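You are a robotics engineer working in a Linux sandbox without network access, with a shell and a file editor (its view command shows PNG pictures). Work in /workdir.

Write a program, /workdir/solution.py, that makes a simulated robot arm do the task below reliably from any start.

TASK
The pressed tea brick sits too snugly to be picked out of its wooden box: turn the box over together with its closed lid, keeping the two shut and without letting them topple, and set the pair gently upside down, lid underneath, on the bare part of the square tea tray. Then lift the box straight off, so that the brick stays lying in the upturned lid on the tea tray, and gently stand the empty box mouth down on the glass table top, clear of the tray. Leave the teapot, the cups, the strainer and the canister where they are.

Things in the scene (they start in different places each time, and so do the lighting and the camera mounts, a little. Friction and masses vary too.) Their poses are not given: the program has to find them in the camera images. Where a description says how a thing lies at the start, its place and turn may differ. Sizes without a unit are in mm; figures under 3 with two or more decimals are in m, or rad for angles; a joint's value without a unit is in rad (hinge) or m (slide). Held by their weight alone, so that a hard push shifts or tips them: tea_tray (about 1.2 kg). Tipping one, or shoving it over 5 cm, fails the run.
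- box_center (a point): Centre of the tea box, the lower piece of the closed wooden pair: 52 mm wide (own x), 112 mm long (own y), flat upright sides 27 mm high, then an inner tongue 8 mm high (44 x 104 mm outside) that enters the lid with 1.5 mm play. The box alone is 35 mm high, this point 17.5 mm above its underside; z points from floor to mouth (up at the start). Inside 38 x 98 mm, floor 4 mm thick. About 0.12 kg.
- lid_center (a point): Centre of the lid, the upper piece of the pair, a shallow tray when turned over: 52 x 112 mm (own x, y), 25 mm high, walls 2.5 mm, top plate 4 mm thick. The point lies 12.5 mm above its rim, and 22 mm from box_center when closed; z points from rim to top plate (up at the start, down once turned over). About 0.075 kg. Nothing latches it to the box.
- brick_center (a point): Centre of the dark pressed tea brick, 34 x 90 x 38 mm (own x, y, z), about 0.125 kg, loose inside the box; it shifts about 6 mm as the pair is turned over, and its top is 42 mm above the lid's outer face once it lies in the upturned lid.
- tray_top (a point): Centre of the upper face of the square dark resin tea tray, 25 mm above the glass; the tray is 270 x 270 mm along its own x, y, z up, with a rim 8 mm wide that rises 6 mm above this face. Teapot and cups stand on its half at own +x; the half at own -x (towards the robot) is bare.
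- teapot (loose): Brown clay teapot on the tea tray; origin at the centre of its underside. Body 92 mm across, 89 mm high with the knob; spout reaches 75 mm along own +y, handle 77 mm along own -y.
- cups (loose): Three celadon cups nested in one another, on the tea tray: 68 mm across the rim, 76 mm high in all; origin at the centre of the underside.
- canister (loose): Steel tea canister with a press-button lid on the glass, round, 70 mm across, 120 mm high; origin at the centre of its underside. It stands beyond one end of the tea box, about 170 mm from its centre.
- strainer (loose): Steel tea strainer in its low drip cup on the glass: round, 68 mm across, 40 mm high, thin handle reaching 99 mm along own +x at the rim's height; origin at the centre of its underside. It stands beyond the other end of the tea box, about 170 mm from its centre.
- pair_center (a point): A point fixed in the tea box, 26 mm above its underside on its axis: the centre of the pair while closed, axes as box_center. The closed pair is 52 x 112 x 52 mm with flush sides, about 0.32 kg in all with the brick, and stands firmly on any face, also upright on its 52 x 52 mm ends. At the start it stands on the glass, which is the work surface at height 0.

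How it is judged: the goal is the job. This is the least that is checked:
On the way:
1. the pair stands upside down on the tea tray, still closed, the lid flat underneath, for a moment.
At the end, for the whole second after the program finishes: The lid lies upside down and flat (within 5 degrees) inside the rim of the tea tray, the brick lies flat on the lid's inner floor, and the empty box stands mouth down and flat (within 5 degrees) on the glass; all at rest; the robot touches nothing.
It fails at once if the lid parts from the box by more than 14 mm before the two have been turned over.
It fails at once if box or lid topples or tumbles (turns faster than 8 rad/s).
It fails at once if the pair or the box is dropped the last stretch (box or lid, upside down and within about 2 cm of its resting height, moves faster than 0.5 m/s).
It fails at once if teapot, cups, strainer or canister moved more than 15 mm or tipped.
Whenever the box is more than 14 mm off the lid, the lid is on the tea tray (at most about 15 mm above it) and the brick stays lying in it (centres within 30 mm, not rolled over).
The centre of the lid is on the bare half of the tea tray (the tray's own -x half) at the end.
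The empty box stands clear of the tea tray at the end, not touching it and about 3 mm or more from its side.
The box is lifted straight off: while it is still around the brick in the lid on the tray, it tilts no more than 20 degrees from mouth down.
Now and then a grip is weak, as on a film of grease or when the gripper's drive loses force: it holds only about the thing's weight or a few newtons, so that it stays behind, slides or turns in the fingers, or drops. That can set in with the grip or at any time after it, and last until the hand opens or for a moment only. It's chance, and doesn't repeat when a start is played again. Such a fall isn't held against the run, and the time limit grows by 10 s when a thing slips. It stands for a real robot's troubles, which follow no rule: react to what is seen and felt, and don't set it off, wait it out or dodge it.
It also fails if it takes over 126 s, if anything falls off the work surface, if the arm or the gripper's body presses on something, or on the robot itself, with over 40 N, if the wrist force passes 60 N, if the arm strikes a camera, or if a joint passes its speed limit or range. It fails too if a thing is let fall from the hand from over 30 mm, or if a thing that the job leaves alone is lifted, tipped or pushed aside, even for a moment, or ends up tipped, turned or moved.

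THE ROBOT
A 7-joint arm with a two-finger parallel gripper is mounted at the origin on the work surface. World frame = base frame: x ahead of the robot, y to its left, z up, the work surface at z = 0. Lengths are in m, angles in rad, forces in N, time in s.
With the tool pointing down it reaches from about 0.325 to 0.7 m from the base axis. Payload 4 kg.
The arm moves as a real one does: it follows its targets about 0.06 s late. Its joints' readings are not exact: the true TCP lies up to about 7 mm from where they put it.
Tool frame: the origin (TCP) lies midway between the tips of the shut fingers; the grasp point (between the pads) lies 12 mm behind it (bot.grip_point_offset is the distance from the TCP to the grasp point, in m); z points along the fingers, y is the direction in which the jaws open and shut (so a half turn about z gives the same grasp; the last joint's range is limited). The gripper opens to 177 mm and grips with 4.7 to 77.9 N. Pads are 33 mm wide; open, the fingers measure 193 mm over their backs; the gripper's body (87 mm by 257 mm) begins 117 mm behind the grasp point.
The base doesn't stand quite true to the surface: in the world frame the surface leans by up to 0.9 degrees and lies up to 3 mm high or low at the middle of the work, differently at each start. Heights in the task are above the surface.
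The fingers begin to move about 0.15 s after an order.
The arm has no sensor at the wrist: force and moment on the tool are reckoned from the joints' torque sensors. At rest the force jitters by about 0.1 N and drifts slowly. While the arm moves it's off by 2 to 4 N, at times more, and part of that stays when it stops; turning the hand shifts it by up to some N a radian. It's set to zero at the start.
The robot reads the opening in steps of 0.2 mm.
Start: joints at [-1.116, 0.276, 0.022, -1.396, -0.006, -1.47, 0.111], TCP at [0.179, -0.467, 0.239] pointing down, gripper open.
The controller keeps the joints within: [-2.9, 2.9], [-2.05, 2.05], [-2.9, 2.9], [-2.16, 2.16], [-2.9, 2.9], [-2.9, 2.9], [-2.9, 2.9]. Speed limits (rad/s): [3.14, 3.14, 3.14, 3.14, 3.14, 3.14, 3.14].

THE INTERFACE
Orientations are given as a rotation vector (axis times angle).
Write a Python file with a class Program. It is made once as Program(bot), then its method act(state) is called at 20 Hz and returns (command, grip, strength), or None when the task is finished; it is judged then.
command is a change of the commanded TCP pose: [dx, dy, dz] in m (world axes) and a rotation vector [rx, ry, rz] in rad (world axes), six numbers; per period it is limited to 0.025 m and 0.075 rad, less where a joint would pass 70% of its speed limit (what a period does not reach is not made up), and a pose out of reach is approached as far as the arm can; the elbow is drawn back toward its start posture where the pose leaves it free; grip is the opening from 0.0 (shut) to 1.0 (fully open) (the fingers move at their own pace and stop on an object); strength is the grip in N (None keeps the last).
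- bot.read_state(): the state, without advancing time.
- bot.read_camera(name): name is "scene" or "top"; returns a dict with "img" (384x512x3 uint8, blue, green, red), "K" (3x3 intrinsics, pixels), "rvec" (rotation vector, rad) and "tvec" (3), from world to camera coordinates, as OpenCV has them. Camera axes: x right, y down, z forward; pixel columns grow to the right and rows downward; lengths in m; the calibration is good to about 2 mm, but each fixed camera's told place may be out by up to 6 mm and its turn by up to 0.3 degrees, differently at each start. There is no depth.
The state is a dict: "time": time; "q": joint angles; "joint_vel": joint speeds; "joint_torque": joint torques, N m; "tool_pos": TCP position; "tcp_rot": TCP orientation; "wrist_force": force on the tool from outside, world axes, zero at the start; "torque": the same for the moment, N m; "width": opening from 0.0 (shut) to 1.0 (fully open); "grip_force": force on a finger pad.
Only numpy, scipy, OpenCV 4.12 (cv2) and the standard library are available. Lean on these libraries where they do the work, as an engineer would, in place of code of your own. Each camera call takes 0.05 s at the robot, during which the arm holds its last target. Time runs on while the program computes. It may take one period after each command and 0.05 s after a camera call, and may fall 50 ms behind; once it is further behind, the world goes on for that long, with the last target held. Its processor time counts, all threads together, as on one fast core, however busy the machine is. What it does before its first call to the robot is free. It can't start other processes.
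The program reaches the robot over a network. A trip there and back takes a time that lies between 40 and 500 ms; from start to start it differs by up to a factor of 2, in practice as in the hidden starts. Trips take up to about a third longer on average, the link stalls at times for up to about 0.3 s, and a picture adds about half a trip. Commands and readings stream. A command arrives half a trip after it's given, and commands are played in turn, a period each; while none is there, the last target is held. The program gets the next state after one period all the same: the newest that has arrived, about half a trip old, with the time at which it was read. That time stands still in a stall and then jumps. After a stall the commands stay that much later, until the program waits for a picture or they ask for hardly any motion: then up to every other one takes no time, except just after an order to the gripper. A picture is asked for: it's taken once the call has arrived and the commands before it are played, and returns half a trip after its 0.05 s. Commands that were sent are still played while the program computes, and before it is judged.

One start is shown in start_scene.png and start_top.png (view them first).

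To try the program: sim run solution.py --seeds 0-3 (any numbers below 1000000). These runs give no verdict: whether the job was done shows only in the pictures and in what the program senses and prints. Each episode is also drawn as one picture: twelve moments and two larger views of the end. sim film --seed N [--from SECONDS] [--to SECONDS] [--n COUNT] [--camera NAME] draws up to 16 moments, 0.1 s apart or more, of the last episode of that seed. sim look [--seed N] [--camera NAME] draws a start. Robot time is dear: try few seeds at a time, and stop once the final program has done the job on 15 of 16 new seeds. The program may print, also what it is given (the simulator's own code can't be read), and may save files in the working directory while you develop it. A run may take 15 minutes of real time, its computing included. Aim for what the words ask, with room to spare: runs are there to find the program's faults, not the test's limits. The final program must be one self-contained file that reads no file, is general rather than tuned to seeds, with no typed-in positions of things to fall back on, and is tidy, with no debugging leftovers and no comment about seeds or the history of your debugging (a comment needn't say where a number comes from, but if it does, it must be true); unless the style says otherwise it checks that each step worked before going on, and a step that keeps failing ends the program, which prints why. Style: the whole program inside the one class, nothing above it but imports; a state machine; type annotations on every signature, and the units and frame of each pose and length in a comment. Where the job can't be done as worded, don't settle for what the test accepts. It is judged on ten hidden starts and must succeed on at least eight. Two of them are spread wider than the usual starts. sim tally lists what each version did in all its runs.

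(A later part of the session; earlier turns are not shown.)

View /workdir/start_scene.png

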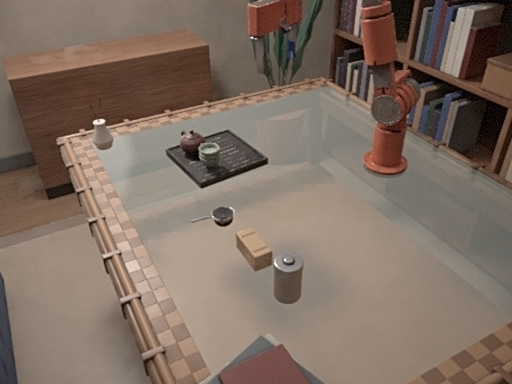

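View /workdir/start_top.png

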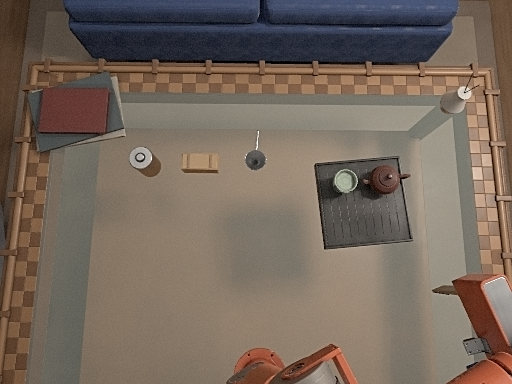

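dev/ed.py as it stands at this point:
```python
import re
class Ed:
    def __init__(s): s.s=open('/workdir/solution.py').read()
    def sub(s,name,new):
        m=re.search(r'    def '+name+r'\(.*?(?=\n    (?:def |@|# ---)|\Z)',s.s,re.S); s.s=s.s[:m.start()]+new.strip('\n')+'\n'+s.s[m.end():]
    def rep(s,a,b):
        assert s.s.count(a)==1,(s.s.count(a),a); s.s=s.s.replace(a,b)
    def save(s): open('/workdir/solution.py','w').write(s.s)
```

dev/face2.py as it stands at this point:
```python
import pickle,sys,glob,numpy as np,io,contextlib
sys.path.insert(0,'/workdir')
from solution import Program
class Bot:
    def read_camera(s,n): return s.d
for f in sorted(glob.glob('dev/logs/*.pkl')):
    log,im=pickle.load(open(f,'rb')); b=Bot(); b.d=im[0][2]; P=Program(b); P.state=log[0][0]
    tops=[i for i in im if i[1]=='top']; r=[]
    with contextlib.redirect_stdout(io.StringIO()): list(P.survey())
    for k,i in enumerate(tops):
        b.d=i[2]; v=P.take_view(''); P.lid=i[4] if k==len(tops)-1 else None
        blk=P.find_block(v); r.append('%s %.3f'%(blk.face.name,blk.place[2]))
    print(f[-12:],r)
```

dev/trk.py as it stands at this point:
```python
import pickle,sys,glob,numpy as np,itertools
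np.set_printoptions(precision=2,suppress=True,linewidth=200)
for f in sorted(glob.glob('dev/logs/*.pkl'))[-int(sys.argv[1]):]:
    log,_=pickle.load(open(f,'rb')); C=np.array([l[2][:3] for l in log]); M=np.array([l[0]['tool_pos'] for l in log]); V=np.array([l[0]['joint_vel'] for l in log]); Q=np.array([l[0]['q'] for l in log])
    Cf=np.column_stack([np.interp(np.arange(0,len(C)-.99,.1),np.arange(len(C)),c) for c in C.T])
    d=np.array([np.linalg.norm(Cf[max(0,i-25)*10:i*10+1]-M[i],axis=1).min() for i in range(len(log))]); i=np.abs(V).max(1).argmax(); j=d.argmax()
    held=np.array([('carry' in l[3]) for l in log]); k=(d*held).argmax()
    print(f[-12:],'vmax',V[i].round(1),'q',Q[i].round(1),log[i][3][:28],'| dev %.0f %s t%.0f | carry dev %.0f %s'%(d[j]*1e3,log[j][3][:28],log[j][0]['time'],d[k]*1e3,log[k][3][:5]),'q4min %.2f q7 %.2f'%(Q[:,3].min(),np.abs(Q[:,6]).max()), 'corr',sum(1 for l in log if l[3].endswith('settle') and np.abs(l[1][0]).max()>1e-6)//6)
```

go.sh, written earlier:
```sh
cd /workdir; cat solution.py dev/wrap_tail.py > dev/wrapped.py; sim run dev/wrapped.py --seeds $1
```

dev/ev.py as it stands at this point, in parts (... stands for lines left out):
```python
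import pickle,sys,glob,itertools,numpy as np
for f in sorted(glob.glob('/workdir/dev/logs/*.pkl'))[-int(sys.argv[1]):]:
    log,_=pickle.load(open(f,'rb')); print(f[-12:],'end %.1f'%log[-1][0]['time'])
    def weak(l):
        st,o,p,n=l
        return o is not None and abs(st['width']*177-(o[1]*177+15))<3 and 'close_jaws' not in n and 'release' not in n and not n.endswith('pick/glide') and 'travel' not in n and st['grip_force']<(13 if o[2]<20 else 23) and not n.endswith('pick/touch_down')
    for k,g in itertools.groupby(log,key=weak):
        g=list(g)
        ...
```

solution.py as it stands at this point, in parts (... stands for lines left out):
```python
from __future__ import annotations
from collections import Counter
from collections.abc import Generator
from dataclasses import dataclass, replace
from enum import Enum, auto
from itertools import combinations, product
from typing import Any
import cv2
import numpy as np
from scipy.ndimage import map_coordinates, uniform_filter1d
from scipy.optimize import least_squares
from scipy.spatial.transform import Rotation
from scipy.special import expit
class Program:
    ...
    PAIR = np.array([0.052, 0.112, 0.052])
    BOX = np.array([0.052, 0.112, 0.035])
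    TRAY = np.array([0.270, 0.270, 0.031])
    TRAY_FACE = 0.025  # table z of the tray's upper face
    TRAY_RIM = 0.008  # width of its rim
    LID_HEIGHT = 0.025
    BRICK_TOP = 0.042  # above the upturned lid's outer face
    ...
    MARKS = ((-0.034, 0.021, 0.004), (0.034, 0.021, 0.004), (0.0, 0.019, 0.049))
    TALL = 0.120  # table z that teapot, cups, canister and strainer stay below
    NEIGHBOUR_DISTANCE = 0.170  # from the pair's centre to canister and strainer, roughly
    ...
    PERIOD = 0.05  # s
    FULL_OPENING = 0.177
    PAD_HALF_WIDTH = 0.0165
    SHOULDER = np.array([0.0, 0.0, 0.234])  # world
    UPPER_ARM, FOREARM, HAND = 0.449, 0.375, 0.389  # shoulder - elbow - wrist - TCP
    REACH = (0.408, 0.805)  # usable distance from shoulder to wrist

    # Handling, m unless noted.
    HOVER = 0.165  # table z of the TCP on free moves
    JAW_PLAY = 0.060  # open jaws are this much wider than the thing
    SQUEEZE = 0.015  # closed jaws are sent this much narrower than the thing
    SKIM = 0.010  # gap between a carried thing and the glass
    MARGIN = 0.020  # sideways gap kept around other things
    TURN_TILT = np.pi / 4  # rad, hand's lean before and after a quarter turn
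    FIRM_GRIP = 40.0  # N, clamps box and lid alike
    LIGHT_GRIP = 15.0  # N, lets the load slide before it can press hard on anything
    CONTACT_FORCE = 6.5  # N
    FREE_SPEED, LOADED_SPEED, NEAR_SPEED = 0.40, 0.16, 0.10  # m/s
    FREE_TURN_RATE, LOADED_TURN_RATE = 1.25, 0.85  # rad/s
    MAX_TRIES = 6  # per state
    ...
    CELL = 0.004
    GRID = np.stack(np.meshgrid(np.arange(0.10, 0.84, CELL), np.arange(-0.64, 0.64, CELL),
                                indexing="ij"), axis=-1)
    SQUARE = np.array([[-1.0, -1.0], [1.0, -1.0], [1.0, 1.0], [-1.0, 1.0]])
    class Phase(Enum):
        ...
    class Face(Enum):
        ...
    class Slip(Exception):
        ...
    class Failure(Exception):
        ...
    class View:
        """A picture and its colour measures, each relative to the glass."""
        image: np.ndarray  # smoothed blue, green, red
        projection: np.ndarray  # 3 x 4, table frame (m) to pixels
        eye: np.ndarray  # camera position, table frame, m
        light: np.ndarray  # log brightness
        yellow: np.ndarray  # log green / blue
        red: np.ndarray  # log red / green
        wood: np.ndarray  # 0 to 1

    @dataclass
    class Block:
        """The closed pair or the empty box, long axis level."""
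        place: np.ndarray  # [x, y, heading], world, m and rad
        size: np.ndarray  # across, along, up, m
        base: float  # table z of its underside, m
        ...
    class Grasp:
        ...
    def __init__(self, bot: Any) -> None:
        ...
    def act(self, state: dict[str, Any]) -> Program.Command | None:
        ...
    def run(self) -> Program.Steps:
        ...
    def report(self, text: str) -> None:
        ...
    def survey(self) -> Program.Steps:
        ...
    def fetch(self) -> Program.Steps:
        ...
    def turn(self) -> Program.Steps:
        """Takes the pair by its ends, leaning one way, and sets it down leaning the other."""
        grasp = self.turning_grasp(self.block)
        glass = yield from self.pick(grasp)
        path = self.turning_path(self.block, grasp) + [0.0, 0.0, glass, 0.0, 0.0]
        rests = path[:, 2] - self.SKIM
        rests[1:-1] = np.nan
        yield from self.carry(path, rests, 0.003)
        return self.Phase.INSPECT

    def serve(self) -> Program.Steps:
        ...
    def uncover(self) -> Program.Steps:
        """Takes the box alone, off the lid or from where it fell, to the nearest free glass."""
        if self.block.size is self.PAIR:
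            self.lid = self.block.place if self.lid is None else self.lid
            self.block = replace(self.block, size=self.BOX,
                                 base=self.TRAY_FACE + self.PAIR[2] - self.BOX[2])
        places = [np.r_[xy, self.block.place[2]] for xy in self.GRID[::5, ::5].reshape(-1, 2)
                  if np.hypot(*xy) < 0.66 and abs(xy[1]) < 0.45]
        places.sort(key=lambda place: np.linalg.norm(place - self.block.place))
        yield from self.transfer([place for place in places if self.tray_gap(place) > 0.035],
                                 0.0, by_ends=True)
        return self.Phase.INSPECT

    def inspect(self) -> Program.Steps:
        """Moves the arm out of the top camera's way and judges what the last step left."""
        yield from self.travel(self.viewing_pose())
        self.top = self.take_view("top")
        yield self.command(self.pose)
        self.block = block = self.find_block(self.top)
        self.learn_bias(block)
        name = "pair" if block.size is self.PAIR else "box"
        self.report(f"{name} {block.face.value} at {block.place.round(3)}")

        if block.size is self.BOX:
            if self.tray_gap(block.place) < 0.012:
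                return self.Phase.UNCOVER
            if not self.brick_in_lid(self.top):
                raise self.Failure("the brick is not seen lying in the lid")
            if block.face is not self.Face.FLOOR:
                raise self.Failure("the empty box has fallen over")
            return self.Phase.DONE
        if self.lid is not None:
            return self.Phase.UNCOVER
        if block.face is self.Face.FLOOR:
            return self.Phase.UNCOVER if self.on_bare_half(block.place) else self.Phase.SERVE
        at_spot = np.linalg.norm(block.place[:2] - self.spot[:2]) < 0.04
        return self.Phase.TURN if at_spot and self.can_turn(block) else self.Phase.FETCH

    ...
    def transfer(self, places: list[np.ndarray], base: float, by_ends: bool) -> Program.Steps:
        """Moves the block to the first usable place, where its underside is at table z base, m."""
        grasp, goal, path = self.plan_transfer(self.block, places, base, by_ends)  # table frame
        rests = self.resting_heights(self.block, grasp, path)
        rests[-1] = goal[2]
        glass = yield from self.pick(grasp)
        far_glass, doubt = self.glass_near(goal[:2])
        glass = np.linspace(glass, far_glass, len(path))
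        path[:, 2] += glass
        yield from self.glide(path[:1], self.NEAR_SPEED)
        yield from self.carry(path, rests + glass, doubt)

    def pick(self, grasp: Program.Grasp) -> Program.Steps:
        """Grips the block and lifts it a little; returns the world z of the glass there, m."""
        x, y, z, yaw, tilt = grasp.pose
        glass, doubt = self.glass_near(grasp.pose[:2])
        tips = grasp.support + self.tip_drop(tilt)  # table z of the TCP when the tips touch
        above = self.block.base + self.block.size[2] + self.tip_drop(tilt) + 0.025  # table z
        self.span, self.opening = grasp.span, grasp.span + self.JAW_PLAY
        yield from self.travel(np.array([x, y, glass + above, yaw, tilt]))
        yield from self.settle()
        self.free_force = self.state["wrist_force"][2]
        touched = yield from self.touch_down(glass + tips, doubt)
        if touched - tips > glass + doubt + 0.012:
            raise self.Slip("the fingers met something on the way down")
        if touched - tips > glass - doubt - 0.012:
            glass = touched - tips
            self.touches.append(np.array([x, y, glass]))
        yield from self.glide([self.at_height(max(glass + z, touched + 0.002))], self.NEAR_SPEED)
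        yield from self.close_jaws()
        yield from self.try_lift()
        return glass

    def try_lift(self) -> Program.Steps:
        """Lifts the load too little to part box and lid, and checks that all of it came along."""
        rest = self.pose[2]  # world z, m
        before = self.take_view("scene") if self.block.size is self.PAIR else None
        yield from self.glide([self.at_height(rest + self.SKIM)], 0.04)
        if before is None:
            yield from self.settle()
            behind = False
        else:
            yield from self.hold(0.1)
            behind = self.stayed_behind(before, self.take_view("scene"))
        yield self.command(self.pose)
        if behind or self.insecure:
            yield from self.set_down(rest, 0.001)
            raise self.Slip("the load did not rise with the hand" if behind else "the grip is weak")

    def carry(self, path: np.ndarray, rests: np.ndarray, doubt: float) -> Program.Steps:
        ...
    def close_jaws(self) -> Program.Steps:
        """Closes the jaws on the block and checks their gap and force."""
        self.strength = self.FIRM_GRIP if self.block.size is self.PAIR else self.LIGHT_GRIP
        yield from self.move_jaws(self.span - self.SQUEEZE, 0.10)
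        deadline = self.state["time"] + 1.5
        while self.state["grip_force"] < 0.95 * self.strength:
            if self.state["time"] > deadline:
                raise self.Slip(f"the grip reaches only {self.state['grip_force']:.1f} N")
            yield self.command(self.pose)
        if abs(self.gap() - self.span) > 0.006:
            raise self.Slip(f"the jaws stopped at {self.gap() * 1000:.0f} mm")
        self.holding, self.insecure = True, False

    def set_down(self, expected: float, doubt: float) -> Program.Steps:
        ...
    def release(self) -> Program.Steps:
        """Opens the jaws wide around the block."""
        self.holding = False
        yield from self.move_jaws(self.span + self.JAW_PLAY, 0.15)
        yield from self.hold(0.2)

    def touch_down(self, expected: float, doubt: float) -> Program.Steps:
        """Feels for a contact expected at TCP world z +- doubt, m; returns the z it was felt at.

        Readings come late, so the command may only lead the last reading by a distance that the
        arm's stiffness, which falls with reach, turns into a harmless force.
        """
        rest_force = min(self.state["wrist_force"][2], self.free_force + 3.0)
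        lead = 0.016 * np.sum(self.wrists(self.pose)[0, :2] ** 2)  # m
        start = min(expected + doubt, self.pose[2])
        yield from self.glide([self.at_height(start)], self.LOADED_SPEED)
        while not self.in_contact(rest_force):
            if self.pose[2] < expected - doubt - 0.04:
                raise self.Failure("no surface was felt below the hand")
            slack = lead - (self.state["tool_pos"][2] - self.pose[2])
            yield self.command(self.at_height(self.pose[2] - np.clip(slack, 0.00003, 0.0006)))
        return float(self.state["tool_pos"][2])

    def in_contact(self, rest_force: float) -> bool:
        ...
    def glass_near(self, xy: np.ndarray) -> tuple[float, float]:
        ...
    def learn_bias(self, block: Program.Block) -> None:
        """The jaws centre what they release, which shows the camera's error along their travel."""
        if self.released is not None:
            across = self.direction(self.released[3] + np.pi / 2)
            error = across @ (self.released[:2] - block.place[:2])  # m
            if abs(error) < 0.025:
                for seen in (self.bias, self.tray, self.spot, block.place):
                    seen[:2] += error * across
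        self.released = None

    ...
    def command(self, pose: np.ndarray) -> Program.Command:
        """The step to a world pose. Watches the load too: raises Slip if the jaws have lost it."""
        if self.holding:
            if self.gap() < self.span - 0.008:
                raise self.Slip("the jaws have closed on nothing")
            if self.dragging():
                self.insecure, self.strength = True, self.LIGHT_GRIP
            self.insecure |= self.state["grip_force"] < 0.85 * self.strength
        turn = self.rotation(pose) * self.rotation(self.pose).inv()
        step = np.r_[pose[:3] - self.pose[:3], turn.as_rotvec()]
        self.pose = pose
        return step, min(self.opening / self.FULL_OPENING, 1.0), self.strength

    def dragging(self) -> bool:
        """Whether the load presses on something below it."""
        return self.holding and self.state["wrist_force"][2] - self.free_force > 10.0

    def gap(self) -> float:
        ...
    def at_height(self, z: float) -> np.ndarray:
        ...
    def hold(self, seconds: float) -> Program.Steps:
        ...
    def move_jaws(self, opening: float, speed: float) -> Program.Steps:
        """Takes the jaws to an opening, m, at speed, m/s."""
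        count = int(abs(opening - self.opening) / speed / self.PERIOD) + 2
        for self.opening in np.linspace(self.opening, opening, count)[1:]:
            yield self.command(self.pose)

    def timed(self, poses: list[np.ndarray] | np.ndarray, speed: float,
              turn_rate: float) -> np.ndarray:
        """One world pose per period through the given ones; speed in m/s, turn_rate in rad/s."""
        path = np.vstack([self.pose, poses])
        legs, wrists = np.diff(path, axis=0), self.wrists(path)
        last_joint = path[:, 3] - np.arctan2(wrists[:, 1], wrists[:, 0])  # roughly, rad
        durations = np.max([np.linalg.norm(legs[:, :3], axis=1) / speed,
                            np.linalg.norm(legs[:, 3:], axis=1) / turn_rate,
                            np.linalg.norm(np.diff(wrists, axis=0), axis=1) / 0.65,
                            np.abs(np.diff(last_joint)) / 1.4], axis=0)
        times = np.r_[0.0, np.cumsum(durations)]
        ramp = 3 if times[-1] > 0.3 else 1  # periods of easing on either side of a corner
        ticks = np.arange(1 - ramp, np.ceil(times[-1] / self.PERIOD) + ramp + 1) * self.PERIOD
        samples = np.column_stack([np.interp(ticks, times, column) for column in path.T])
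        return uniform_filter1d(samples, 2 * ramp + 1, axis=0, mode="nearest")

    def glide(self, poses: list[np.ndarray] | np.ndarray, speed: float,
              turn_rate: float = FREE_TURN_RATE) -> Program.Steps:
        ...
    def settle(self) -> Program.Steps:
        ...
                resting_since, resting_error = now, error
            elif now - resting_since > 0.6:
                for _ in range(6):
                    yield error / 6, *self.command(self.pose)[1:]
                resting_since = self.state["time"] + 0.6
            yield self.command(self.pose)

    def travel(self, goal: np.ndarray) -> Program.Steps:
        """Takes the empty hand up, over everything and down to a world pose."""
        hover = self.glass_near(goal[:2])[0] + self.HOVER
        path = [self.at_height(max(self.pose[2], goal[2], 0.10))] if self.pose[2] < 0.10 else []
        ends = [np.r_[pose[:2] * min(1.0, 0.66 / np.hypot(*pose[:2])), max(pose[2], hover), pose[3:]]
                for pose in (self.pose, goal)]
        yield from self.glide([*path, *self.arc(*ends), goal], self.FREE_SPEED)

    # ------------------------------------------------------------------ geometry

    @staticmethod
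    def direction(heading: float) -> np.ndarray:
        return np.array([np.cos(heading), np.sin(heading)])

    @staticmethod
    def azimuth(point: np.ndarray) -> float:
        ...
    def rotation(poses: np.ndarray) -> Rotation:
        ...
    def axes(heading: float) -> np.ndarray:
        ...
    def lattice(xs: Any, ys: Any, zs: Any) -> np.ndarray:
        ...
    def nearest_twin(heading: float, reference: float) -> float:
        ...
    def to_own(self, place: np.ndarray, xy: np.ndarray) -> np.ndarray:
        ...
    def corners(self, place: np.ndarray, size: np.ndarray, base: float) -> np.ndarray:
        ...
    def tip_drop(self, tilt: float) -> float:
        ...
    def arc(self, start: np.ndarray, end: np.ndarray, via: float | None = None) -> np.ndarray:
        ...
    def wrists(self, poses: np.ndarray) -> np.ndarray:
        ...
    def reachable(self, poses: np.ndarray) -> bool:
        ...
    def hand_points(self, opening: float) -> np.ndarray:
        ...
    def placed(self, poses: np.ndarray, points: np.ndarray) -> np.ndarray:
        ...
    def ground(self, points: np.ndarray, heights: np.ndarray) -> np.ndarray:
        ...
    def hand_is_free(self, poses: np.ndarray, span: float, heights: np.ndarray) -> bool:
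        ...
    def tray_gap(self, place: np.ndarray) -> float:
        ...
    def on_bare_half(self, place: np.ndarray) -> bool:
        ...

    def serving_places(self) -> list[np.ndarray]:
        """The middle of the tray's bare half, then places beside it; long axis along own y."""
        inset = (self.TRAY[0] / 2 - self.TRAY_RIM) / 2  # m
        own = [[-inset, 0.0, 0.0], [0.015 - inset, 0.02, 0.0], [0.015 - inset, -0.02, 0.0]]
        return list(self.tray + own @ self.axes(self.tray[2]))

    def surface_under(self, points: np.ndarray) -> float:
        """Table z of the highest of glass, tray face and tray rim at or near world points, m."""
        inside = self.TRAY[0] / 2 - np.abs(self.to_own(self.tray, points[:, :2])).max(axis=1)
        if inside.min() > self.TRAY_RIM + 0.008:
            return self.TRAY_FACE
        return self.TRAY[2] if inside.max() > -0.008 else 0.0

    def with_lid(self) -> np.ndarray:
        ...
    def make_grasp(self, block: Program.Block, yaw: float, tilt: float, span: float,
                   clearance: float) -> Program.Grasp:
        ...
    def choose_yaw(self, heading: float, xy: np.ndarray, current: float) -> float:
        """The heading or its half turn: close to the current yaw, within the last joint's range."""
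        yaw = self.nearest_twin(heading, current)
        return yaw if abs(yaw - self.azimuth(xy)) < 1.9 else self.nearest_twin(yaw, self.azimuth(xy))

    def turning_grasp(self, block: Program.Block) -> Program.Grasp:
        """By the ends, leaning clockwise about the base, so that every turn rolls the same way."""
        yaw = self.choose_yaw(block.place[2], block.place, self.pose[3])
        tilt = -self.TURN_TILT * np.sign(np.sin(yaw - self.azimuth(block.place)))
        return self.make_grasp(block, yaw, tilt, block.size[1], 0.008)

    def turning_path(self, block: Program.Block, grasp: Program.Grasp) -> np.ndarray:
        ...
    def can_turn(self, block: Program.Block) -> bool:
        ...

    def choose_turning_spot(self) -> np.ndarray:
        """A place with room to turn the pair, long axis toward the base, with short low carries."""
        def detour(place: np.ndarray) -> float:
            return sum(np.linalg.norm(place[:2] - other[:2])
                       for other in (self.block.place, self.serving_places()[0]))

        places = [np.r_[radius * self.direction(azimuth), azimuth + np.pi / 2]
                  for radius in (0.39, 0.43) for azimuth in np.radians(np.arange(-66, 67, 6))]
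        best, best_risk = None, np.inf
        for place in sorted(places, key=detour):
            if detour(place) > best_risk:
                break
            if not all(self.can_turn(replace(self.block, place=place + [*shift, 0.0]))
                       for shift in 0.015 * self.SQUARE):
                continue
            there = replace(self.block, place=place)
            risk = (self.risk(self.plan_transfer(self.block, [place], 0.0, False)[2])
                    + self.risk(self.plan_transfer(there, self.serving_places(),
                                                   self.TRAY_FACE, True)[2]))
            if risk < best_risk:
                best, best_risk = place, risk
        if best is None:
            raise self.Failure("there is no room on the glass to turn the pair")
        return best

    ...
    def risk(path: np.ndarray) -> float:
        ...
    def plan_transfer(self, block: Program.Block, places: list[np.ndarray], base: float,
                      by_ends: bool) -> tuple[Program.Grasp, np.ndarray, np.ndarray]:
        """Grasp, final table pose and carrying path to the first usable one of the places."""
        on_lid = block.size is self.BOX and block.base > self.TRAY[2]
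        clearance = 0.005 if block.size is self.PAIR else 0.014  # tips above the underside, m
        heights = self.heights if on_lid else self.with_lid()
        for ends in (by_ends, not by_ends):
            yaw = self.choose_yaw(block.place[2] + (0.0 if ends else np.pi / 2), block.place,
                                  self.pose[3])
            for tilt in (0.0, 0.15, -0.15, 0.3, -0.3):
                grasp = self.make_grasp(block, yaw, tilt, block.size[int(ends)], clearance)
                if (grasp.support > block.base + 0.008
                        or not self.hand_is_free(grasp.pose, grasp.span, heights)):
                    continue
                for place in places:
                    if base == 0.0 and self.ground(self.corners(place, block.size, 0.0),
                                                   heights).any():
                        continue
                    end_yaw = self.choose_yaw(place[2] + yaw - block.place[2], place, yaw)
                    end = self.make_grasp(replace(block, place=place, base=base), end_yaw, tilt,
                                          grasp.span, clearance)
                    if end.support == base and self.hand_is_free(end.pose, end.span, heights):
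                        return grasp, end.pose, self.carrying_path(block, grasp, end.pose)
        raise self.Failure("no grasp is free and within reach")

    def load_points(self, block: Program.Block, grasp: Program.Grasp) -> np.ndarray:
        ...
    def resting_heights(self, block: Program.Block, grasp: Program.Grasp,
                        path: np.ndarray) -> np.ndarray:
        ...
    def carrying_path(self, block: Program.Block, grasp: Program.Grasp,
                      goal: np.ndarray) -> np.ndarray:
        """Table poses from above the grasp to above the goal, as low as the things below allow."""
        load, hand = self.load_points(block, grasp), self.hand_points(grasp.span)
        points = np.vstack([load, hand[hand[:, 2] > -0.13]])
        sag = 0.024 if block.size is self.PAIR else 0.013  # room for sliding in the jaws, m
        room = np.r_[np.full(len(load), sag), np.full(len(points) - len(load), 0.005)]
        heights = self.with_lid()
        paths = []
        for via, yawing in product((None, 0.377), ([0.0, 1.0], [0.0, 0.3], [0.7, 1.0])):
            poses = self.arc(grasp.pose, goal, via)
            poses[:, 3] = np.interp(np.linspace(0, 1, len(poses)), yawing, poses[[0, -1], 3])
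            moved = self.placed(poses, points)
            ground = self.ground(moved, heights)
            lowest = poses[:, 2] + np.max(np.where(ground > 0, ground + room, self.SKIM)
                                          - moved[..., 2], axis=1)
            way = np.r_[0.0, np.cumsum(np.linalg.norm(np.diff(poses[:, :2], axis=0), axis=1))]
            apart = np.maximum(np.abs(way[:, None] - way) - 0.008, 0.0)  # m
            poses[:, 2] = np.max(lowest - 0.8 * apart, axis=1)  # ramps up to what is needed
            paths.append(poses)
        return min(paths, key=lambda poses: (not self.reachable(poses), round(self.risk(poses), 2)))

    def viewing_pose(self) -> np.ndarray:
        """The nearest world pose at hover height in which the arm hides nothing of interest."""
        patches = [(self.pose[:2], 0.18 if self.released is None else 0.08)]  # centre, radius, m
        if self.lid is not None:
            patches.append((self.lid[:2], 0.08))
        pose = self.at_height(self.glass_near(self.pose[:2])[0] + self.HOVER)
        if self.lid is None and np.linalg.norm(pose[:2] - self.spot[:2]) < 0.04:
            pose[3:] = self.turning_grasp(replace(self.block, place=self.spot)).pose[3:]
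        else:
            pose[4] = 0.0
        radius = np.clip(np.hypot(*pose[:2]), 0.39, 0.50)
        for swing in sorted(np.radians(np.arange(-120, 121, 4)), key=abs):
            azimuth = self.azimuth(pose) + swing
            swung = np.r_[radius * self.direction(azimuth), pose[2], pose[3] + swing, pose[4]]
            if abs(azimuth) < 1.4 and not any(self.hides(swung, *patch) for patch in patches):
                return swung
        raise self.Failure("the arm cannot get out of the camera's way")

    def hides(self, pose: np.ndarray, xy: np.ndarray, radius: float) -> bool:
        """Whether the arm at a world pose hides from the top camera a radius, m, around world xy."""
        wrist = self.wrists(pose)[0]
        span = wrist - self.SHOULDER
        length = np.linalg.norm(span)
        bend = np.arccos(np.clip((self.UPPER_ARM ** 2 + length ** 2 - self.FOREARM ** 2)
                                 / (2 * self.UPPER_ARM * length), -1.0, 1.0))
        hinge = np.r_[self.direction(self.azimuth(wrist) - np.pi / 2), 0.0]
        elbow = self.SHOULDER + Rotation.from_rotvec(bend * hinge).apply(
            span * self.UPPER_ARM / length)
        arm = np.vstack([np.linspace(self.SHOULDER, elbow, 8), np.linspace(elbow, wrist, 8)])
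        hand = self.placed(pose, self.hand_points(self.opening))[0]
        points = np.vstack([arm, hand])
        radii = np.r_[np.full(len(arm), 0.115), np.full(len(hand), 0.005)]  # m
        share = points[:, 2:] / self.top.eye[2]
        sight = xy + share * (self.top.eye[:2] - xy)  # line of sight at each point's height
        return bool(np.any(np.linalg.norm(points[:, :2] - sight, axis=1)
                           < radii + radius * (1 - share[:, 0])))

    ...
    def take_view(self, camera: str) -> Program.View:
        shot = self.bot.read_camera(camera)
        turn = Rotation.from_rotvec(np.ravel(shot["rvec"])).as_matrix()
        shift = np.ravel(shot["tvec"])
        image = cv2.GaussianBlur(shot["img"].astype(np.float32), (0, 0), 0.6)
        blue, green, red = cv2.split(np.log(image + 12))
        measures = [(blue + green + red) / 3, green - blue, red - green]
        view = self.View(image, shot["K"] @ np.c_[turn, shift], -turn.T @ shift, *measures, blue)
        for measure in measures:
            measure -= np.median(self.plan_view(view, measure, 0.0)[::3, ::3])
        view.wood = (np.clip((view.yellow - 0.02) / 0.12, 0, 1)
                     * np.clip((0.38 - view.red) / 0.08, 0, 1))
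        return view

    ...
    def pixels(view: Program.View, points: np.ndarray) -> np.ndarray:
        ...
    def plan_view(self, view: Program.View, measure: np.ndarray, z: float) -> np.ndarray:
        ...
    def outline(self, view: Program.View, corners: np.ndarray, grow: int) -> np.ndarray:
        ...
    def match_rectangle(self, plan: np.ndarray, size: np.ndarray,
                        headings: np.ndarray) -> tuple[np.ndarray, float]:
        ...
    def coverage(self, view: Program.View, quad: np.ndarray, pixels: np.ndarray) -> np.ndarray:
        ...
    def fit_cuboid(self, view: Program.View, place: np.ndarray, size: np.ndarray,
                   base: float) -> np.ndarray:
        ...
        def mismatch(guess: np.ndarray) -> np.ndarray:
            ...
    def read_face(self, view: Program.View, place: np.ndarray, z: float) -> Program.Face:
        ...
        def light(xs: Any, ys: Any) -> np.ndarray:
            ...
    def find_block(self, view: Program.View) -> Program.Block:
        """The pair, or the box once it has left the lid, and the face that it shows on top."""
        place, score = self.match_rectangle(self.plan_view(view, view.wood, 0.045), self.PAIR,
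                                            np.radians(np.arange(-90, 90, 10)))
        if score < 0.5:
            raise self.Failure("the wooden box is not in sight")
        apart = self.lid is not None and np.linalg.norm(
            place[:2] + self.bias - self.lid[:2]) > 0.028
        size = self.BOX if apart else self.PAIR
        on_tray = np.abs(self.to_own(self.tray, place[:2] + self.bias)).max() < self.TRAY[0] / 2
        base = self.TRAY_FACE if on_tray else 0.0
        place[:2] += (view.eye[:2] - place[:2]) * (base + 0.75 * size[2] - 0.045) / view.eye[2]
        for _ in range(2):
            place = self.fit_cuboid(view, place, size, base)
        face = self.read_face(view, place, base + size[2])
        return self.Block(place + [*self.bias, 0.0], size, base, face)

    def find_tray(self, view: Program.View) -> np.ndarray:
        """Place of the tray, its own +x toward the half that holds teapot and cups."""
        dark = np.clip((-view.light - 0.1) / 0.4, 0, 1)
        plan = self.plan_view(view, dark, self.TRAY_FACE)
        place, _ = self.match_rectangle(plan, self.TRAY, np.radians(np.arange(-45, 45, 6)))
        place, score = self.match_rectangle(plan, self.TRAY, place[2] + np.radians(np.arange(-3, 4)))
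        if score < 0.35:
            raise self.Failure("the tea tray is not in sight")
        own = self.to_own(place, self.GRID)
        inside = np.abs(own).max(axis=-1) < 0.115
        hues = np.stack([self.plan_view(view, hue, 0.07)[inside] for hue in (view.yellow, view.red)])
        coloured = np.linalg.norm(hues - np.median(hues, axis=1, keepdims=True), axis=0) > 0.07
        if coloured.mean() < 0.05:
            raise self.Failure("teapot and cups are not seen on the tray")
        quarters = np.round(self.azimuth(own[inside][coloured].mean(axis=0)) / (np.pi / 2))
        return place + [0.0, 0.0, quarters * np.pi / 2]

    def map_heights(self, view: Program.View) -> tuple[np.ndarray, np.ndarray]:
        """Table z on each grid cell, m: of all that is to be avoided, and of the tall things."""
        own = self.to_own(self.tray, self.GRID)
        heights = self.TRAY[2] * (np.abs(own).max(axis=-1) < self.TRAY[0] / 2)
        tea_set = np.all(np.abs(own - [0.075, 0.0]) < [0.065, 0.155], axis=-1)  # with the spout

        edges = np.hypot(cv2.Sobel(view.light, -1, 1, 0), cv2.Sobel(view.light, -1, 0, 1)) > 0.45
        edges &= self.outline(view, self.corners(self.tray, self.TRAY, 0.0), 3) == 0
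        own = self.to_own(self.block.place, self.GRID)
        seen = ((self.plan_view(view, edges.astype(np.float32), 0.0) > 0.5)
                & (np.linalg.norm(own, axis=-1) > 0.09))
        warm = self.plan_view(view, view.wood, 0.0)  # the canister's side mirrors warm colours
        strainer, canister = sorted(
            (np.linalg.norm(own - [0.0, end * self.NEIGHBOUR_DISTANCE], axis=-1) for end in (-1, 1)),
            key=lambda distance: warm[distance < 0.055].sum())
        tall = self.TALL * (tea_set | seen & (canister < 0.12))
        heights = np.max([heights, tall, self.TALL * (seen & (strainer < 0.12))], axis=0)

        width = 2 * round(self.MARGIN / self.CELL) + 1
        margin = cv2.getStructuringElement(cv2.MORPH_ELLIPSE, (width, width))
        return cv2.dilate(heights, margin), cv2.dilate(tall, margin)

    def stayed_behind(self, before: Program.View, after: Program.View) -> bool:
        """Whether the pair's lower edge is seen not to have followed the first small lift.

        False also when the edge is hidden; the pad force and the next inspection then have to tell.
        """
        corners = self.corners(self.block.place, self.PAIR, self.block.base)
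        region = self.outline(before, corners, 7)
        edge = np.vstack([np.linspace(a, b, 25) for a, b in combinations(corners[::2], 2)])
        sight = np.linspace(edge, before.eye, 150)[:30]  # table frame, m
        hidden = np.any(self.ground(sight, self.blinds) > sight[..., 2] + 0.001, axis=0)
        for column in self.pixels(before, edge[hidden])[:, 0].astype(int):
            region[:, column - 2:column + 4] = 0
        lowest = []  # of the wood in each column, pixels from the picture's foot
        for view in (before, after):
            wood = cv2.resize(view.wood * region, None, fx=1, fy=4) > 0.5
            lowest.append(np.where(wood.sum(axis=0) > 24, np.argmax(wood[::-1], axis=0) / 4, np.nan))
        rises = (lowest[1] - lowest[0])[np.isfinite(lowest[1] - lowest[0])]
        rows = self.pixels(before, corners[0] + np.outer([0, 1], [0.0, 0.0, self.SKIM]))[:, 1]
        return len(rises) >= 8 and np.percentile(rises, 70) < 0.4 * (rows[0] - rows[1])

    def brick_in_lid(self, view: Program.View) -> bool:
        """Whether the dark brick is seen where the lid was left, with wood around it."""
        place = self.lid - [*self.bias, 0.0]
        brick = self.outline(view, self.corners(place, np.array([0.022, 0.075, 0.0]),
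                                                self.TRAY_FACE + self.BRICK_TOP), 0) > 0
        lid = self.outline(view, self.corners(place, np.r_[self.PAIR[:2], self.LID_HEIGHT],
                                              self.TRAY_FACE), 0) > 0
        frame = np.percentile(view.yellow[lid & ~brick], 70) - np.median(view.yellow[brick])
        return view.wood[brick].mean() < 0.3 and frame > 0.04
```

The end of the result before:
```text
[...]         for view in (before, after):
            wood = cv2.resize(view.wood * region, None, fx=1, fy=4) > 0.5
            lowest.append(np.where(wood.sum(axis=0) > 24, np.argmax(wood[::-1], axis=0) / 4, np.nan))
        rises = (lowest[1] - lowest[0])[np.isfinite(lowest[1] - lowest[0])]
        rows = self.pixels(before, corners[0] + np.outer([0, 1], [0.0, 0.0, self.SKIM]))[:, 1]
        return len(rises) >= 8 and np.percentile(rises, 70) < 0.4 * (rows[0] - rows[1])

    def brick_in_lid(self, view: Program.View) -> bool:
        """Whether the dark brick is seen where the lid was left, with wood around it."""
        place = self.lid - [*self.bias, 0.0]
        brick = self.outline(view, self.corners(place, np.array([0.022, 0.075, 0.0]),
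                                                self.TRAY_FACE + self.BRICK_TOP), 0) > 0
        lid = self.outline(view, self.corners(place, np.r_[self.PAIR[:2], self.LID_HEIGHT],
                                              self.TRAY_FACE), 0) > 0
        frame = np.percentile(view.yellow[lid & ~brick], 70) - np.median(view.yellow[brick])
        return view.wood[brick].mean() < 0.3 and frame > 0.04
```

```bash
cd /workdir && python3 - <<'EOF'
import sys,re; sys.path.insert(0,'/workdir/dev')
from ed import Ed
e=Ed()
e.rep('''        wood: np.ndarray  # 0 to 1
''','''
        @property
        def wood(self) -> np.ndarray:
            """0 to 1: yellower than the glass, but not as red as the robot or the teapot."""
            return (np.clip((self.yellow - 0.02) / 0.12, 0, 1)
                    * np.clip((0.38 - self.red) / 0.08, 0, 1))
''')
e.rep(' *measures, blue)',' *measures)')
e.rep('''        view.wood = (np.clip((view.yellow - 0.02) / 0.12, 0, 1)
                     * np.clip((0.38 - view.red) / 0.08, 0, 1))
''','')
e.rep('''        for self.opening in np.linspace(self.opening, opening, count)[1:]:
''','''        for step in np.linspace(self.opening, opening, count)[1:]:
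            self.opening = float(step)
''')
e.sub('travel','''
    def travel(self, goal: np.ndarray) -> Program.Steps:
        """Takes the empty hand up, over everything and down to a world pose."""
        hover = self.glass_near(goal[:2])[0] + self.HOVER  # world z, m
        clear = self.at_height(max(self.pose[2], hover - 0.06))  # fingers above the block, world
        ends = np.array([self.pose, goal])
        ends[:, 2] = np.maximum(ends[:, 2], hover)
        ends[:, :2] *= np.minimum(1.0, self.HOVER_REACH / np.hypot(*ends[:, :2].T))[:, None]
        yield from self.glide([clear, *self.arc(*ends), goal], self.FREE_SPEED)
''')
e.rep('''on free moves
''','''on free moves
    HOVER_REACH = 0.66  # largest distance from the base axis at that height
    INNER_LANE = 0.377  # smallest distance from the base axis for a low carry
''')
e.rep('product((None, 0.377), ','product((None, self.INNER_LANE), ')
e.rep('''        return yaw if abs(yaw - self.azimuth(xy)) < 1.9 else self.nearest_twin(yaw, self.azimuth(xy))
''','''        outward = self.azimuth(xy)
        return yaw if abs(yaw - outward) < 1.9 else self.nearest_twin(yaw, outward)
''')
e.rep('''"""The heading or its half turn: close to the current yaw, within the last joint's range."""''','''"""The heading or its half turn, rad: near the current yaw, in the last joint's range."""''')
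e.rep('''"""Whether the arm at a world pose hides from the top camera a radius, m, around world xy."""''','''"""Whether the arm at a world pose hides a radius around world xy, m, from the top view."""''')
e.rep('''        place, score = self.match_rectangle(plan, self.TRAY, place[2] + np.radians(np.arange(-3, 4)))
''','''        finer = place[2] + np.radians(np.arange(-3, 4))
        place, score = self.match_rectangle(plan, self.TRAY, finer)
''')
e.rep('''        hues = np.stack([self.plan_view(view, hue, 0.07)[inside] for hue in (view.yellow, view.red)])
''','''        hues = np.stack([self.plan_view(view, hue, 0.07)[inside]  # at the pot's height, table z, m
                         for hue in (view.yellow, view.red)])
''')
e.rep('''        strainer, canister = sorted(
            (np.linalg.norm(own - [0.0, end * self.NEIGHBOUR_DISTANCE], axis=-1) for end in (-1, 1)),
            key=lambda distance: warm[distance < 0.055].sum())
''','''        distances = [np.linalg.norm(own - [0.0, end * self.NEIGHBOUR_DISTANCE], axis=-1)
                     for end in (-1, 1)]  # of each cell from where a neighbour is expected, m
        strainer, canister = sorted(distances, key=lambda distance: warm[distance < 0.055].sum())
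''')
e.rep('''            lowest.append(np.where(wood.sum(axis=0) > 24, np.argmax(wood[::-1], axis=0) / 4, np.nan))
''','''            foot = np.argmax(wood[::-1], axis=0) / 4
            lowest.append(np.where(wood.sum(axis=0) > 24, foot, np.nan))
''')
e.rep('        if self.released is not None:\n','        if self.released is not None and self.lid is None:\n')
# unit and frame comments
e.rep('''        rests = path[:, 2] - self.SKIM
        rests[1:-1] = np.nan
        yield from self.carry(path, rests, 0.003)
''','''        rests = path[:, 2] - self.SKIM  # world z, m; the pair stands only at either end
        rests[1:-1] = np.nan
        yield from self.carry(path, rests, self.glass_near(path[-1, :2])[1])
''')
e.rep('''        places = [np.r_[xy, self.block.place[2]] for xy in self.GRID[::5, ::5].reshape(-1, 2)
                  if np.hypot(*xy) < 0.66 and abs(xy[1]) < 0.45]
        places.sort(key=lambda place: np.linalg.norm(place - self.block.place))
        yield from self.transfer([place for place in places if self.tray_gap(place) > 0.035],
                                 0.0, by_ends=True)
''','''        yield from self.transfer(self.parking_places(), 0.0, by_ends=True)
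''')
e.rep('''    def surface_under(''','''    def parking_places(self) -> list[np.ndarray]:
        """Places for the empty box on the glass, well clear of the tray, nearest first."""
        places = [np.r_[xy, self.block.place[2]] for xy in self.GRID[::5, ::5].reshape(-1, 2)
                  if np.hypot(*xy) < self.HOVER_REACH and abs(xy[1]) < 0.45]  # world, m
        return sorted((place for place in places if self.tray_gap(place) > 0.035),  # m
                      key=lambda place: np.linalg.norm(place - self.block.place))

    def surface_under(''')
e.rep('if self.tray_gap(block.place) < 0.012:','if self.tray_gap(block.place) < 0.012:  # m')
e.rep('self.spot[:2]) < 0.04\n        return','self.spot[:2]) < 0.04  # m\n        return')
e.rep('''        glass = np.linspace(glass, far_glass, len(path))
''','''        glass = np.linspace(glass, far_glass, len(path))  # world z below each pose, m
''')
e.rep('''        if touched - tips > glass + doubt + 0.012:
            raise self.Slip("the fingers met something on the way down")
        if touched - tips > glass - doubt - 0.012:
            glass = touched - tips
''','''        surprise, plausible = touched - tips - glass, doubt + 0.012  # m
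        if surprise > plausible:
            raise self.Slip("the fingers met something on the way down")
        if surprise > -plausible:  # otherwise the tips missed the tray's edge
            glass += surprise
''')
e.rep('''self.SKIM)], 0.04)
''','''self.SKIM)], 0.04)  # m/s
''')
e.rep('''self.SQUEEZE, 0.10)
        deadline = self.state["time"] + 1.5
''','''self.SQUEEZE, 0.10)  # m/s
        deadline = self.state["time"] + 1.5  # s
''')
e.rep('- self.span) > 0.006:','- self.span) > 0.006:  # m')
e.rep('self.JAW_PLAY, 0.15)','self.JAW_PLAY, 0.15)  # m/s')
e.rep('self.free_force + 3.0)','self.free_force + 3.0)  # N')
e.rep('- doubt - 0.04:','- doubt - 0.04:  # m')
e.rep('''self.pose[2])
            yield self.command(self.at_height(self.pose[2] - np.clip(slack, 0.00003, 0.0006)))
''','''self.pose[2])
            step = np.clip(slack, 0.00003, 0.0006)  # m
            yield self.command(self.at_height(self.pose[2] - step))
''')
e.rep('self.span - 0.008:','self.span - 0.008:  # m')
e.rep('self.free_force > 10.0','self.free_force > 10.0  # N')
e.rep('axis=1) / 0.65,','axis=1) / 0.65,  # m/s')
e.rep('/ 1.4], axis=0)','/ 1.4], axis=0)  # rad/s')
e.rep('''-inset, 0.0, 0.0], [0.015 - inset, 0.02, 0.0], [0.015 - inset, -0.02, 0.0]]
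''','''-inset, 0.0, 0.0], [0.015 - inset, 0.02, 0.0], [0.015 - inset, -0.02, 0.0]]  # m
''')
e.rep('''        return self.make_grasp(block, yaw, tilt, block.size[1], 0.008)''','''        return self.make_grasp(block, yaw, tilt, block.size[1], clearance=0.008)  # m''')
e.rep('''        places = [np.r_[radius * self.direction(azimuth), azimuth + np.pi / 2]
''','''        places = [np.r_[radius * self.direction(azimuth), azimuth + np.pi / 2]  # world, m and rad
''')
e.rep('for shift in 0.015 * self.SQUARE):','for shift in 0.015 * self.SQUARE):  # it may end up this far off, m')
e.rep('for tilt in (0.0, 0.15, -0.15, 0.3, -0.3):','for tilt in (0.0, 0.15, -0.15, 0.3, -0.3):  # rad; a lean extends the reach')
e.rep('''        for via, yawing in product((None, self.INNER_LANE), ([0.0, 1.0], [0.0, 0.3], [0.7, 1.0])):
''','''        stretches = ([0.0, 1.0], [0.0, 0.3], [0.7, 1.0])  # of the way, in which the hand yaws
        for via, yawing in product((None, self.INNER_LANE), stretches):
''')
e.rep('0.39, 0.50)\n','0.39, 0.50)  # from the base axis, m\n')
e.rep('''        apart = self.lid is not None and np.linalg.norm(
            place[:2] + self.bias - self.lid[:2]) > 0.028
''','''        apart = (self.lid is not None
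                 and np.linalg.norm(place[:2] + self.bias - self.lid[:2]) > 0.028)  # m
''')
e.rep('''        place, score = self.match_rectangle(self.plan_view(view, view.wood, 0.045), self.PAIR,
''','''        level = 0.045  # table z at which the outline is first sought, m
        place, score = self.match_rectangle(self.plan_view(view, view.wood, level), self.PAIR,
''')
e.rep('0.75 * size[2] - 0.045)','0.75 * size[2] - level)')
e.rep('.max(axis=-1) < 0.115\n','.max(axis=-1) < 0.115  # tray frame, m\n')
e.rep('''        tea_set = np.all(np.abs(own - [0.075, 0.0]) < [0.065, 0.155], axis=-1)  # with the spout
''','''        # The tray's +x half with room for an overhanging spout or handle; tray frame, m.
        tea_set = np.all(np.abs(own - [0.075, 0.0]) < [0.065, 0.155], axis=-1)
''')
e.rep('axis=-1) > 0.09))','axis=-1) > 0.09))  # not the pair itself, m')
e.rep('''        brick = self.outline(view, self.corners(place, np.array([0.022, 0.075, 0.0]),
                                                self.TRAY_FACE + self.BRICK_TOP), 0) > 0
''','''        middle = np.array([0.022, 0.075, 0.0])  # of the brick's top, own frame, m
        brick = self.outline(view, self.corners(place, middle,
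                                                self.TRAY_FACE + self.BRICK_TOP), 0) > 0
''')
e.save()
EOF
awk 'length>100{print FILENAME": "FNR": "length}' solution.py; python3 dev/face2.py | tail -3; time bash dev/go.sh 100-107 | grep -v -e drawn -e printed | cut -c1-150; sed -i 's/(13 if o\[2\]<20 else 23)/o[2]*.93/' dev/ev.py; python3 dev/ev.py 8; python3 dev/trk.py 8
```

```text
15073279.pkl ['LID -0.337', 'LID 1.136', 'LID 1.139', 'LID 1.132', 'SIDE 1.125', 'SIDE -0.124', 'SIDE -0.135']
41265579.pkl ['LID 0.330', 'LID -1.477', 'LID -1.449', 'SIDE -1.433', 'FLOOR -1.442', 'FLOOR 0.084', 'FLOOR 0.092']
11169285.pkl ['LID -0.392', 'LID 1.229', 'SIDE 1.220', 'SIDE -0.090', 'SIDE -0.104']
seed 100: ran (82.7 s, 0.78 s of it while the program computed)
  peaks (forces smoothed over 0.04 s; joint_speed as a share of its limit): {'wrist_N': 25.6, 'joint_speed': 0.58}
       0.3 s  pair at [ 0.493 -0.243 -0.345], tray at [0.56  0.3   0.122], turning spot [0.29  0.261 2.304]
      18.9 s  pair lid up at [ 0.273  0.246 -0.845]
      33.3 s  pair on its side at [ 0.275  0.243 -0.856]
      46.7 s  pair upside down at [ 0.277  0.241 -0.867]
      53.8 s  SERVE slipped: the grip is weak
      55.9 s  pair upside down at [ 0.276  0.238 -0.879]
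      68.8 s  pair upside down at [0.496 0.304 0.108]
      81.2 s  box upside down at [0.361 0.301 0.12 ]
      81.2 s  done: the brick lies in the lid on the tray, the box stands on the glass
    log /workdir/dev/logs/1799217576074811215.pkl
seed 101: ran (88.29 s, 0.62 s of it while the program computed)
  peaks (forces smoothed over 0.04 s; joint_speed as a share of its limit): {'wrist_N': 58.88, 'joint_speed': 0.57}
       0.3 s  pair at [ 0.657  0.187 -0.029], tray at [ 0.58  -0.26  -0.035], turning spot [0.39  0.    1.571]
      20.8 s  pair lid up at [ 0.38   0.    -1.574]
      36.0 s  pair on its side at [ 0.38  -0.004 -1.563]
      49.5 s  pair upside down at [ 0.38  -0.007 -1.564]
      58.4 s  SERVE slipped: the grip is weak
      60.7 s  pair upside down at [ 0.381 -0.007 -1.57 ]
      74.3 s  pair upside down at [ 0.515 -0.254 -0.041]
      86.7 s  box upside down at [ 0.381 -0.259 -0.04 ]
      86.7 s  done: the brick lies in the lid on the tray, the box stands on the glass
    log /workdir/dev/logs/1799217576052195489.pkl
seed 102: ran (70.22 s, 0.64 s of it while the program computed)
  peaks (forces smoothed over 0.04 s; joint_speed as a share of its limit): {'wrist_N': 22.84, 'joint_speed': 0.51}
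       0.3 s  pair at [ 0.501 -0.328 -0.441], tray at [0.692 0.144 0.   ], turning spot [ 0.409 -0.133  1.257]
      17.4 s  pair lid up at [ 0.411 -0.133  1.25 ]
      30.6 s  pair on its side at [ 0.41  -0.136  1.249]
      42.5 s  pair upside down at [ 0.41  -0.136  1.243]
      56.9 s  pair upside down at [ 0.628  0.144 -0.013]
      68.7 s  box upside down at [0.48  0.141 0.006]
      68.7 s  done: the brick lies in the lid on the tray, the box stands on the glass
    log /workdir/dev/logs/1799217575883485168.pkl
seed 103: ran (74.3 s, 0.59 s of it while the program computed)
  peaks (forces smoothed over 0.04 s; joint_speed as a share of its limit): {'wrist_N': 23.16, 'joint_speed': 0.5}
       0.3 s  pair at [0.611 0.22  0.136], tray at [ 0.468 -0.208  0.035], turning spot [0.372 0.215 2.094]
      20.1 s  pair lid up at [ 0.377  0.218 -1.053]
      33.0 s  pair on its side at [ 0.379  0.214 -1.049]
      45.5 s  pair upside down at [ 0.38   0.212 -1.046]
      59.9 s  pair upside down at [ 0.399 -0.215  0.016]
      72.8 s  box upside down at [ 0.261 -0.278  0.016]
      72.8 s  done: the brick lies in the lid on the tray, the box stands on the glass
    log /workdir/dev/logs/1799217575882273619.pkl
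seed 104: ran (75.38 s, 0.59 s of it while the program computed)
  peaks (forces smoothed over 0.04 s; joint_speed as a share of its limit): {'wrist_N': 24.29, 'joint_speed': 0.58}
       0.4 s  pair at [ 0.544 -0.185 -0.238], tray at [0.536 0.304 0.   ], turning spot [ 0.356 -0.159  1.152]
      17.2 s  pair lid up at [ 0.346 -0.154  1.147]
      31.4 s  pair on its side at [ 0.345 -0.157  1.14 ]
      43.9 s  pair upside down at [ 0.345 -0.157  1.135]
      61.0 s  pair upside down at [ 0.482  0.304 -0.004]
      73.8 s  box upside down at [ 0.341  0.301 -0.004]
      73.8 s  done: the brick lies in the lid on the tray, the box stands on the glass
    log /workdir/dev/logs/1799217696135208387.pkl
seed 105: ran (79.94 s, 0.72 s of it while the program computed)
  peaks (forces smoothed over 0.04 s; joint_speed as a share of its limit): {'wrist_N': 27.42, 'joint_speed': 0.56}
       0.5 s  pair at [ 0.591 -0.183  0.131], tray at [0.564 0.228 0.   ], turning spot [0.39  0.    1.571]
      20.6 s  pair lid up at [ 0.399 -0.    -1.585]
      36.5 s  pair on its side at [ 0.399 -0.003 -1.599]
      50.3 s  pair upside down at [ 0.399 -0.005 -1.614]
      64.7 s  pair upside down at [0.498 0.223 0.001]
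      78.2 s  box upside down at [0.36  0.222 0.003]
      78.2 s  done: the brick lies in the lid on the tray, the box stands on the glass
    log /workdir/dev/logs/1799217702167903711.pkl
seed 106: ran (97.57 s, 0.38 s of it while the program computed)
  peaks (forces smoothed over 0.04 s; joint_speed as a share of its limit): {'wrist_N': 28.03, 'joint_speed': 0.58}
       0.4 s  pair at [0.59  0.282 0.387], tray at [ 0.552 -0.26  -0.105], turning spot [0.39  0.    1.571]
      24.7 s  pair lid up at [ 0.377  0.    -1.586]
      41.0 s  pair on its side at [ 0.377 -0.003 -1.594]
      49.7 s  TURN slipped: the grip gave way during the carry
      51.8 s  pair on its side at [ 0.376 -0.004 -1.605]
      67.2 s  pair upside down at [ 0.376 -0.005 -1.616]
      82.1 s  pair upside down at [ 0.486 -0.245 -0.109]
      95.9 s  box upside down at [ 0.362 -0.199 -0.107]
      95.9 s  done: the brick lies in the lid on the tray, the box stands on the glass
    log /workdir/dev/logs/1799217726893299576.pkl
seed 107: ran (112.35 s, 0.65 s of it while the program computed)
  peaks (forces smoothed over 0.04 s; joint_speed as a share of its limit): {'wrist_N': 24.78, 'joint_speed': 0.63}
       0.5 s  pair at [ 0.476 -0.289  0.087], tray at [0.512 0.204 0.14 ], turning spot [ 0.229 -0.316  0.628]
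      19.4 s  pair lid up at [ 0.225 -0.31   0.62 ]
      34.6 s  pair on its side at [ 0.223 -0.311  0.621]
      43.6 s  TURN slipped: the grip is weak
      45.6 s  pair on its side at [ 0.225 -0.308  0.625]
      61.2 s  pair upside down at [ 0.226 -0.308  0.614]
      78.4 s  SERVE slipped: the grip gave way during the carry
      80.7 s  pair upside down at [ 0.375 -0.044  0.129]
      96.2 s  pair upside down at [0.455 0.203 0.143]
     110.7 s  box upside down at [0.301 0.22  0.147]
     110.7 s  done: the brick lies in the lid on the tray, the box stands on the glass
    log /workdir/dev/logs/1799217741148621152.pkl
8 run
82273619.pkl end 72.8
   | tip -1.5 hold 3.1 set 1.9 | tip 7.9 hold 15.2 set 12.8 | tip 7.3 hold 15.0 set 13.9 | tip -2.3 hold 2.3 set 27.9 | tip 21.3 hold 51.9 set 9.3
83485168.pkl end 68.7
   | tip -5.0 hold -0.4 set 6.6 | tip 6.9 hold 14.6 set 12.0 | tip 7.1 hold 14.3 set 18.3 | tip -3.0 hold 1.6 set 29.9 | tip 24.8 hold 55.7 set 14.1
52195489.pkl end 86.7
   weak 54.5-54.9 serve/transfer/pick/try_lift/glide gf [1.7, 1.7, 1.7, 1.7, 1.7, 1.7, 1.7, 1.7]
   weak 55.9-57.7 serve/transfer/pick/try_lift/set_down/touch_down gf [7.8, 6.3, 6.3, 6.3, 6.3, 6.3]
   | tip -0.9 hold 3.8 set 2.1 | tip 7.2 hold 14.8 set 10.9 | tip 7.1 hold 14.6 set 10.8 | tip -2.4 hold 2.2 set -3.4 | tip -2.5 hold 2.3 set 32.2 | tip 24.4 hold 55.0 set 11.4
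74811215.pkl end 81.2
   weak 52.0-52.0 serve/transfer/pick/try_lift gf [12.8]
   weak 64.8-64.8 serve/transfer/carry/set_down/settle gf [22.5]
   | tip -0.4 hold 4.3 set 6.1 | tip 10.9 hold 18.6 set 16.5 | tip 10.8 hold 18.7 set 17.0 | tip 5.5 hold 10.1 set 13.9 | tip 5.2 hold 9.8 set 38.3 | tip 24.3 hold 55.1 set 14.6
35208387.pkl end 73.8
   weak 13.3-13.3 fetch/transfer/carry/set_down/touch_down gf [12.1]
   weak 40.2-40.2 turn/carry/set_down/touch_down gf [7.5]
   | tip -2.3 hold 2.3 set 8.3 | tip 9.4 hold 16.9 set 14.5 | tip 9.1 hold 16.8 set 20.5 | tip -0.3 hold 4.5 set 32.5 | tip 27.6 hold 58.4 set 17.7
67903711.pkl end 78.2
   weak 45.4-45.4 turn/carry/set_down/settle gf [12.7]
   | tip 1.8 hold 6.7 set 8.4 | tip 13.3 hold 21.1 set 19.1 | tip 13.3 hold 21.1 set 24.7 | tip 3.9 hold 8.4 set 32.7 | tip 29.1 hold 58.4 set 18.1
93299576.pkl end 95.9
   weak 17.0-21.0 fetch/transfer/carry/set_down/touch_down gf [5.6, 5.6, 5.6, 5.6, 5.6, 5.6, 7.3]
   weak 47.4-47.4 turn/carry gf [22.5]
   | tip 2.8 hold 7.7 set -1.7 | tip 8.8 hold 16.7 set 13.0 | tip 8.6 hold 16.4 set 25.8 | tip 8.8 hold 16.6 set 12.8 | tip -0.4 hold 4.1 set 28.0 | tip 23.0 hold 53.3 set 10.8
48621152.pkl end 110.7
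   weak 40.5-40.9 turn/pick/try_lift/glide gf [4.8, 4.8, 4.8, 4.8, 4.8, 4.8, 4.8]
   weak 55.3-57.7 turn/carry/set_down/touch_down gf [11.3, 2.9, 2.9, 2.9, 2.9, 2.9, 3.3]
   weak 72.9-72.9 serve/transfer/carry gf [22.5]
   | tip 1.5 hold 5.7 set 7.4 | tip 12.7 hold 20.6 set 17.4 | tip 12.5 hold 20.3 set 20.2 | tip 12.8 hold 20.4 set 11.0 | tip 3.1 hold 7.9 set 9.8 | tip 0.8 hold 5.7 set 29.6 | tip 24.1 hold 54.6 set 13.6
82273619.pkl vmax [-1.3  0.1 -0.1  0.3  1.3 -0.2 -1.6] q [ 0.7  0.2 -0.2 -1.7  0.1 -1.2  1.5] inspect/travel/glide | dev 9 turn/carry/set_down/settle t28 | carry dev 9 turn/ q4min -2.09 q7 2.58 corr 1
83485168.pkl vmax [-1.2  0.1 -0.   0.2  1.3 -0.2 -1.6] q [-0.1  0.2 -0.2 -1.7  0.1 -1.2  1.6] inspect/travel/glide | dev 9 turn/carry/set_down/settle t38 | carry dev 9 turn/ q4min -2.02 q7 2.58 corr 1
52195489.pkl vmax [-1.2  0.2 -0.2  0.3  1.4 -0.3 -1.8] q [ 0.2  0.1 -0.3 -1.8  0.2 -1.2  1.5] inspect/travel/glide | dev 15 inspect/travel/glide t59 | carry dev 6 turn/ q4min -2.12 q7 2.68 corr 1
74811215.pkl vmax [-1.4  0.3 -0.3  0.3  1.4 -0.2 -1.8] q [ 0.9  0.1 -0.4 -1.8  0.1 -1.2  1.5] inspect/travel/glide | dev 8 uncover/transfer/pick/settle t70 | carry dev 6 serve q4min -2.15 q7 2.70 corr 1
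35208387.pkl vmax [-1.1  0.1 -0.3  0.3  1.4 -0.1 -1.8] q [-0.1  0.1 -0.3 -1.8  0.1 -1.2  1.6] inspect/travel/glide | dev 9 uncover/transfer/pick/settle t62 | carry dev 9 turn/ q4min -2.13 q7 2.68 corr 1
67903711.pkl vmax [ 1.1 -0.4  0.3 -0.3 -1.3  0.5  1.7] q [-0.   0.1 -0.1 -1.8  0.3 -1.3  1.4] serve/transfer/pick/travel/g | dev 9 uncover/transfer/pick/settle t66 | carry dev 8 turn/ q4min -2.13 q7 2.65 corr 1
93299576.pkl vmax [-1.3  0.3 -0.2  0.3  1.4 -0.3 -1.8] q [ 0.2  0.1 -0.3 -1.8  0.2 -1.2  1.5] inspect/travel/glide | dev 10 turn/carry t59 | carry dev 10 turn/ q4min -2.12 q7 2.70 corr 1
48621152.pkl vmax [-1.2  0.2 -0.2  0.3  1.4 -0.3 -1.8] q [-0.7  0.1 -0.3 -1.8  0.2 -1.2  1.5] inspect/travel/glide | dev 9 uncover/transfer/pick/settle t98 | carry dev 7 turn/ q4min -2.13 q7 2.69 corr 1

real	6m21.875s
user	0m0.063s
sys	0m0.012s
```

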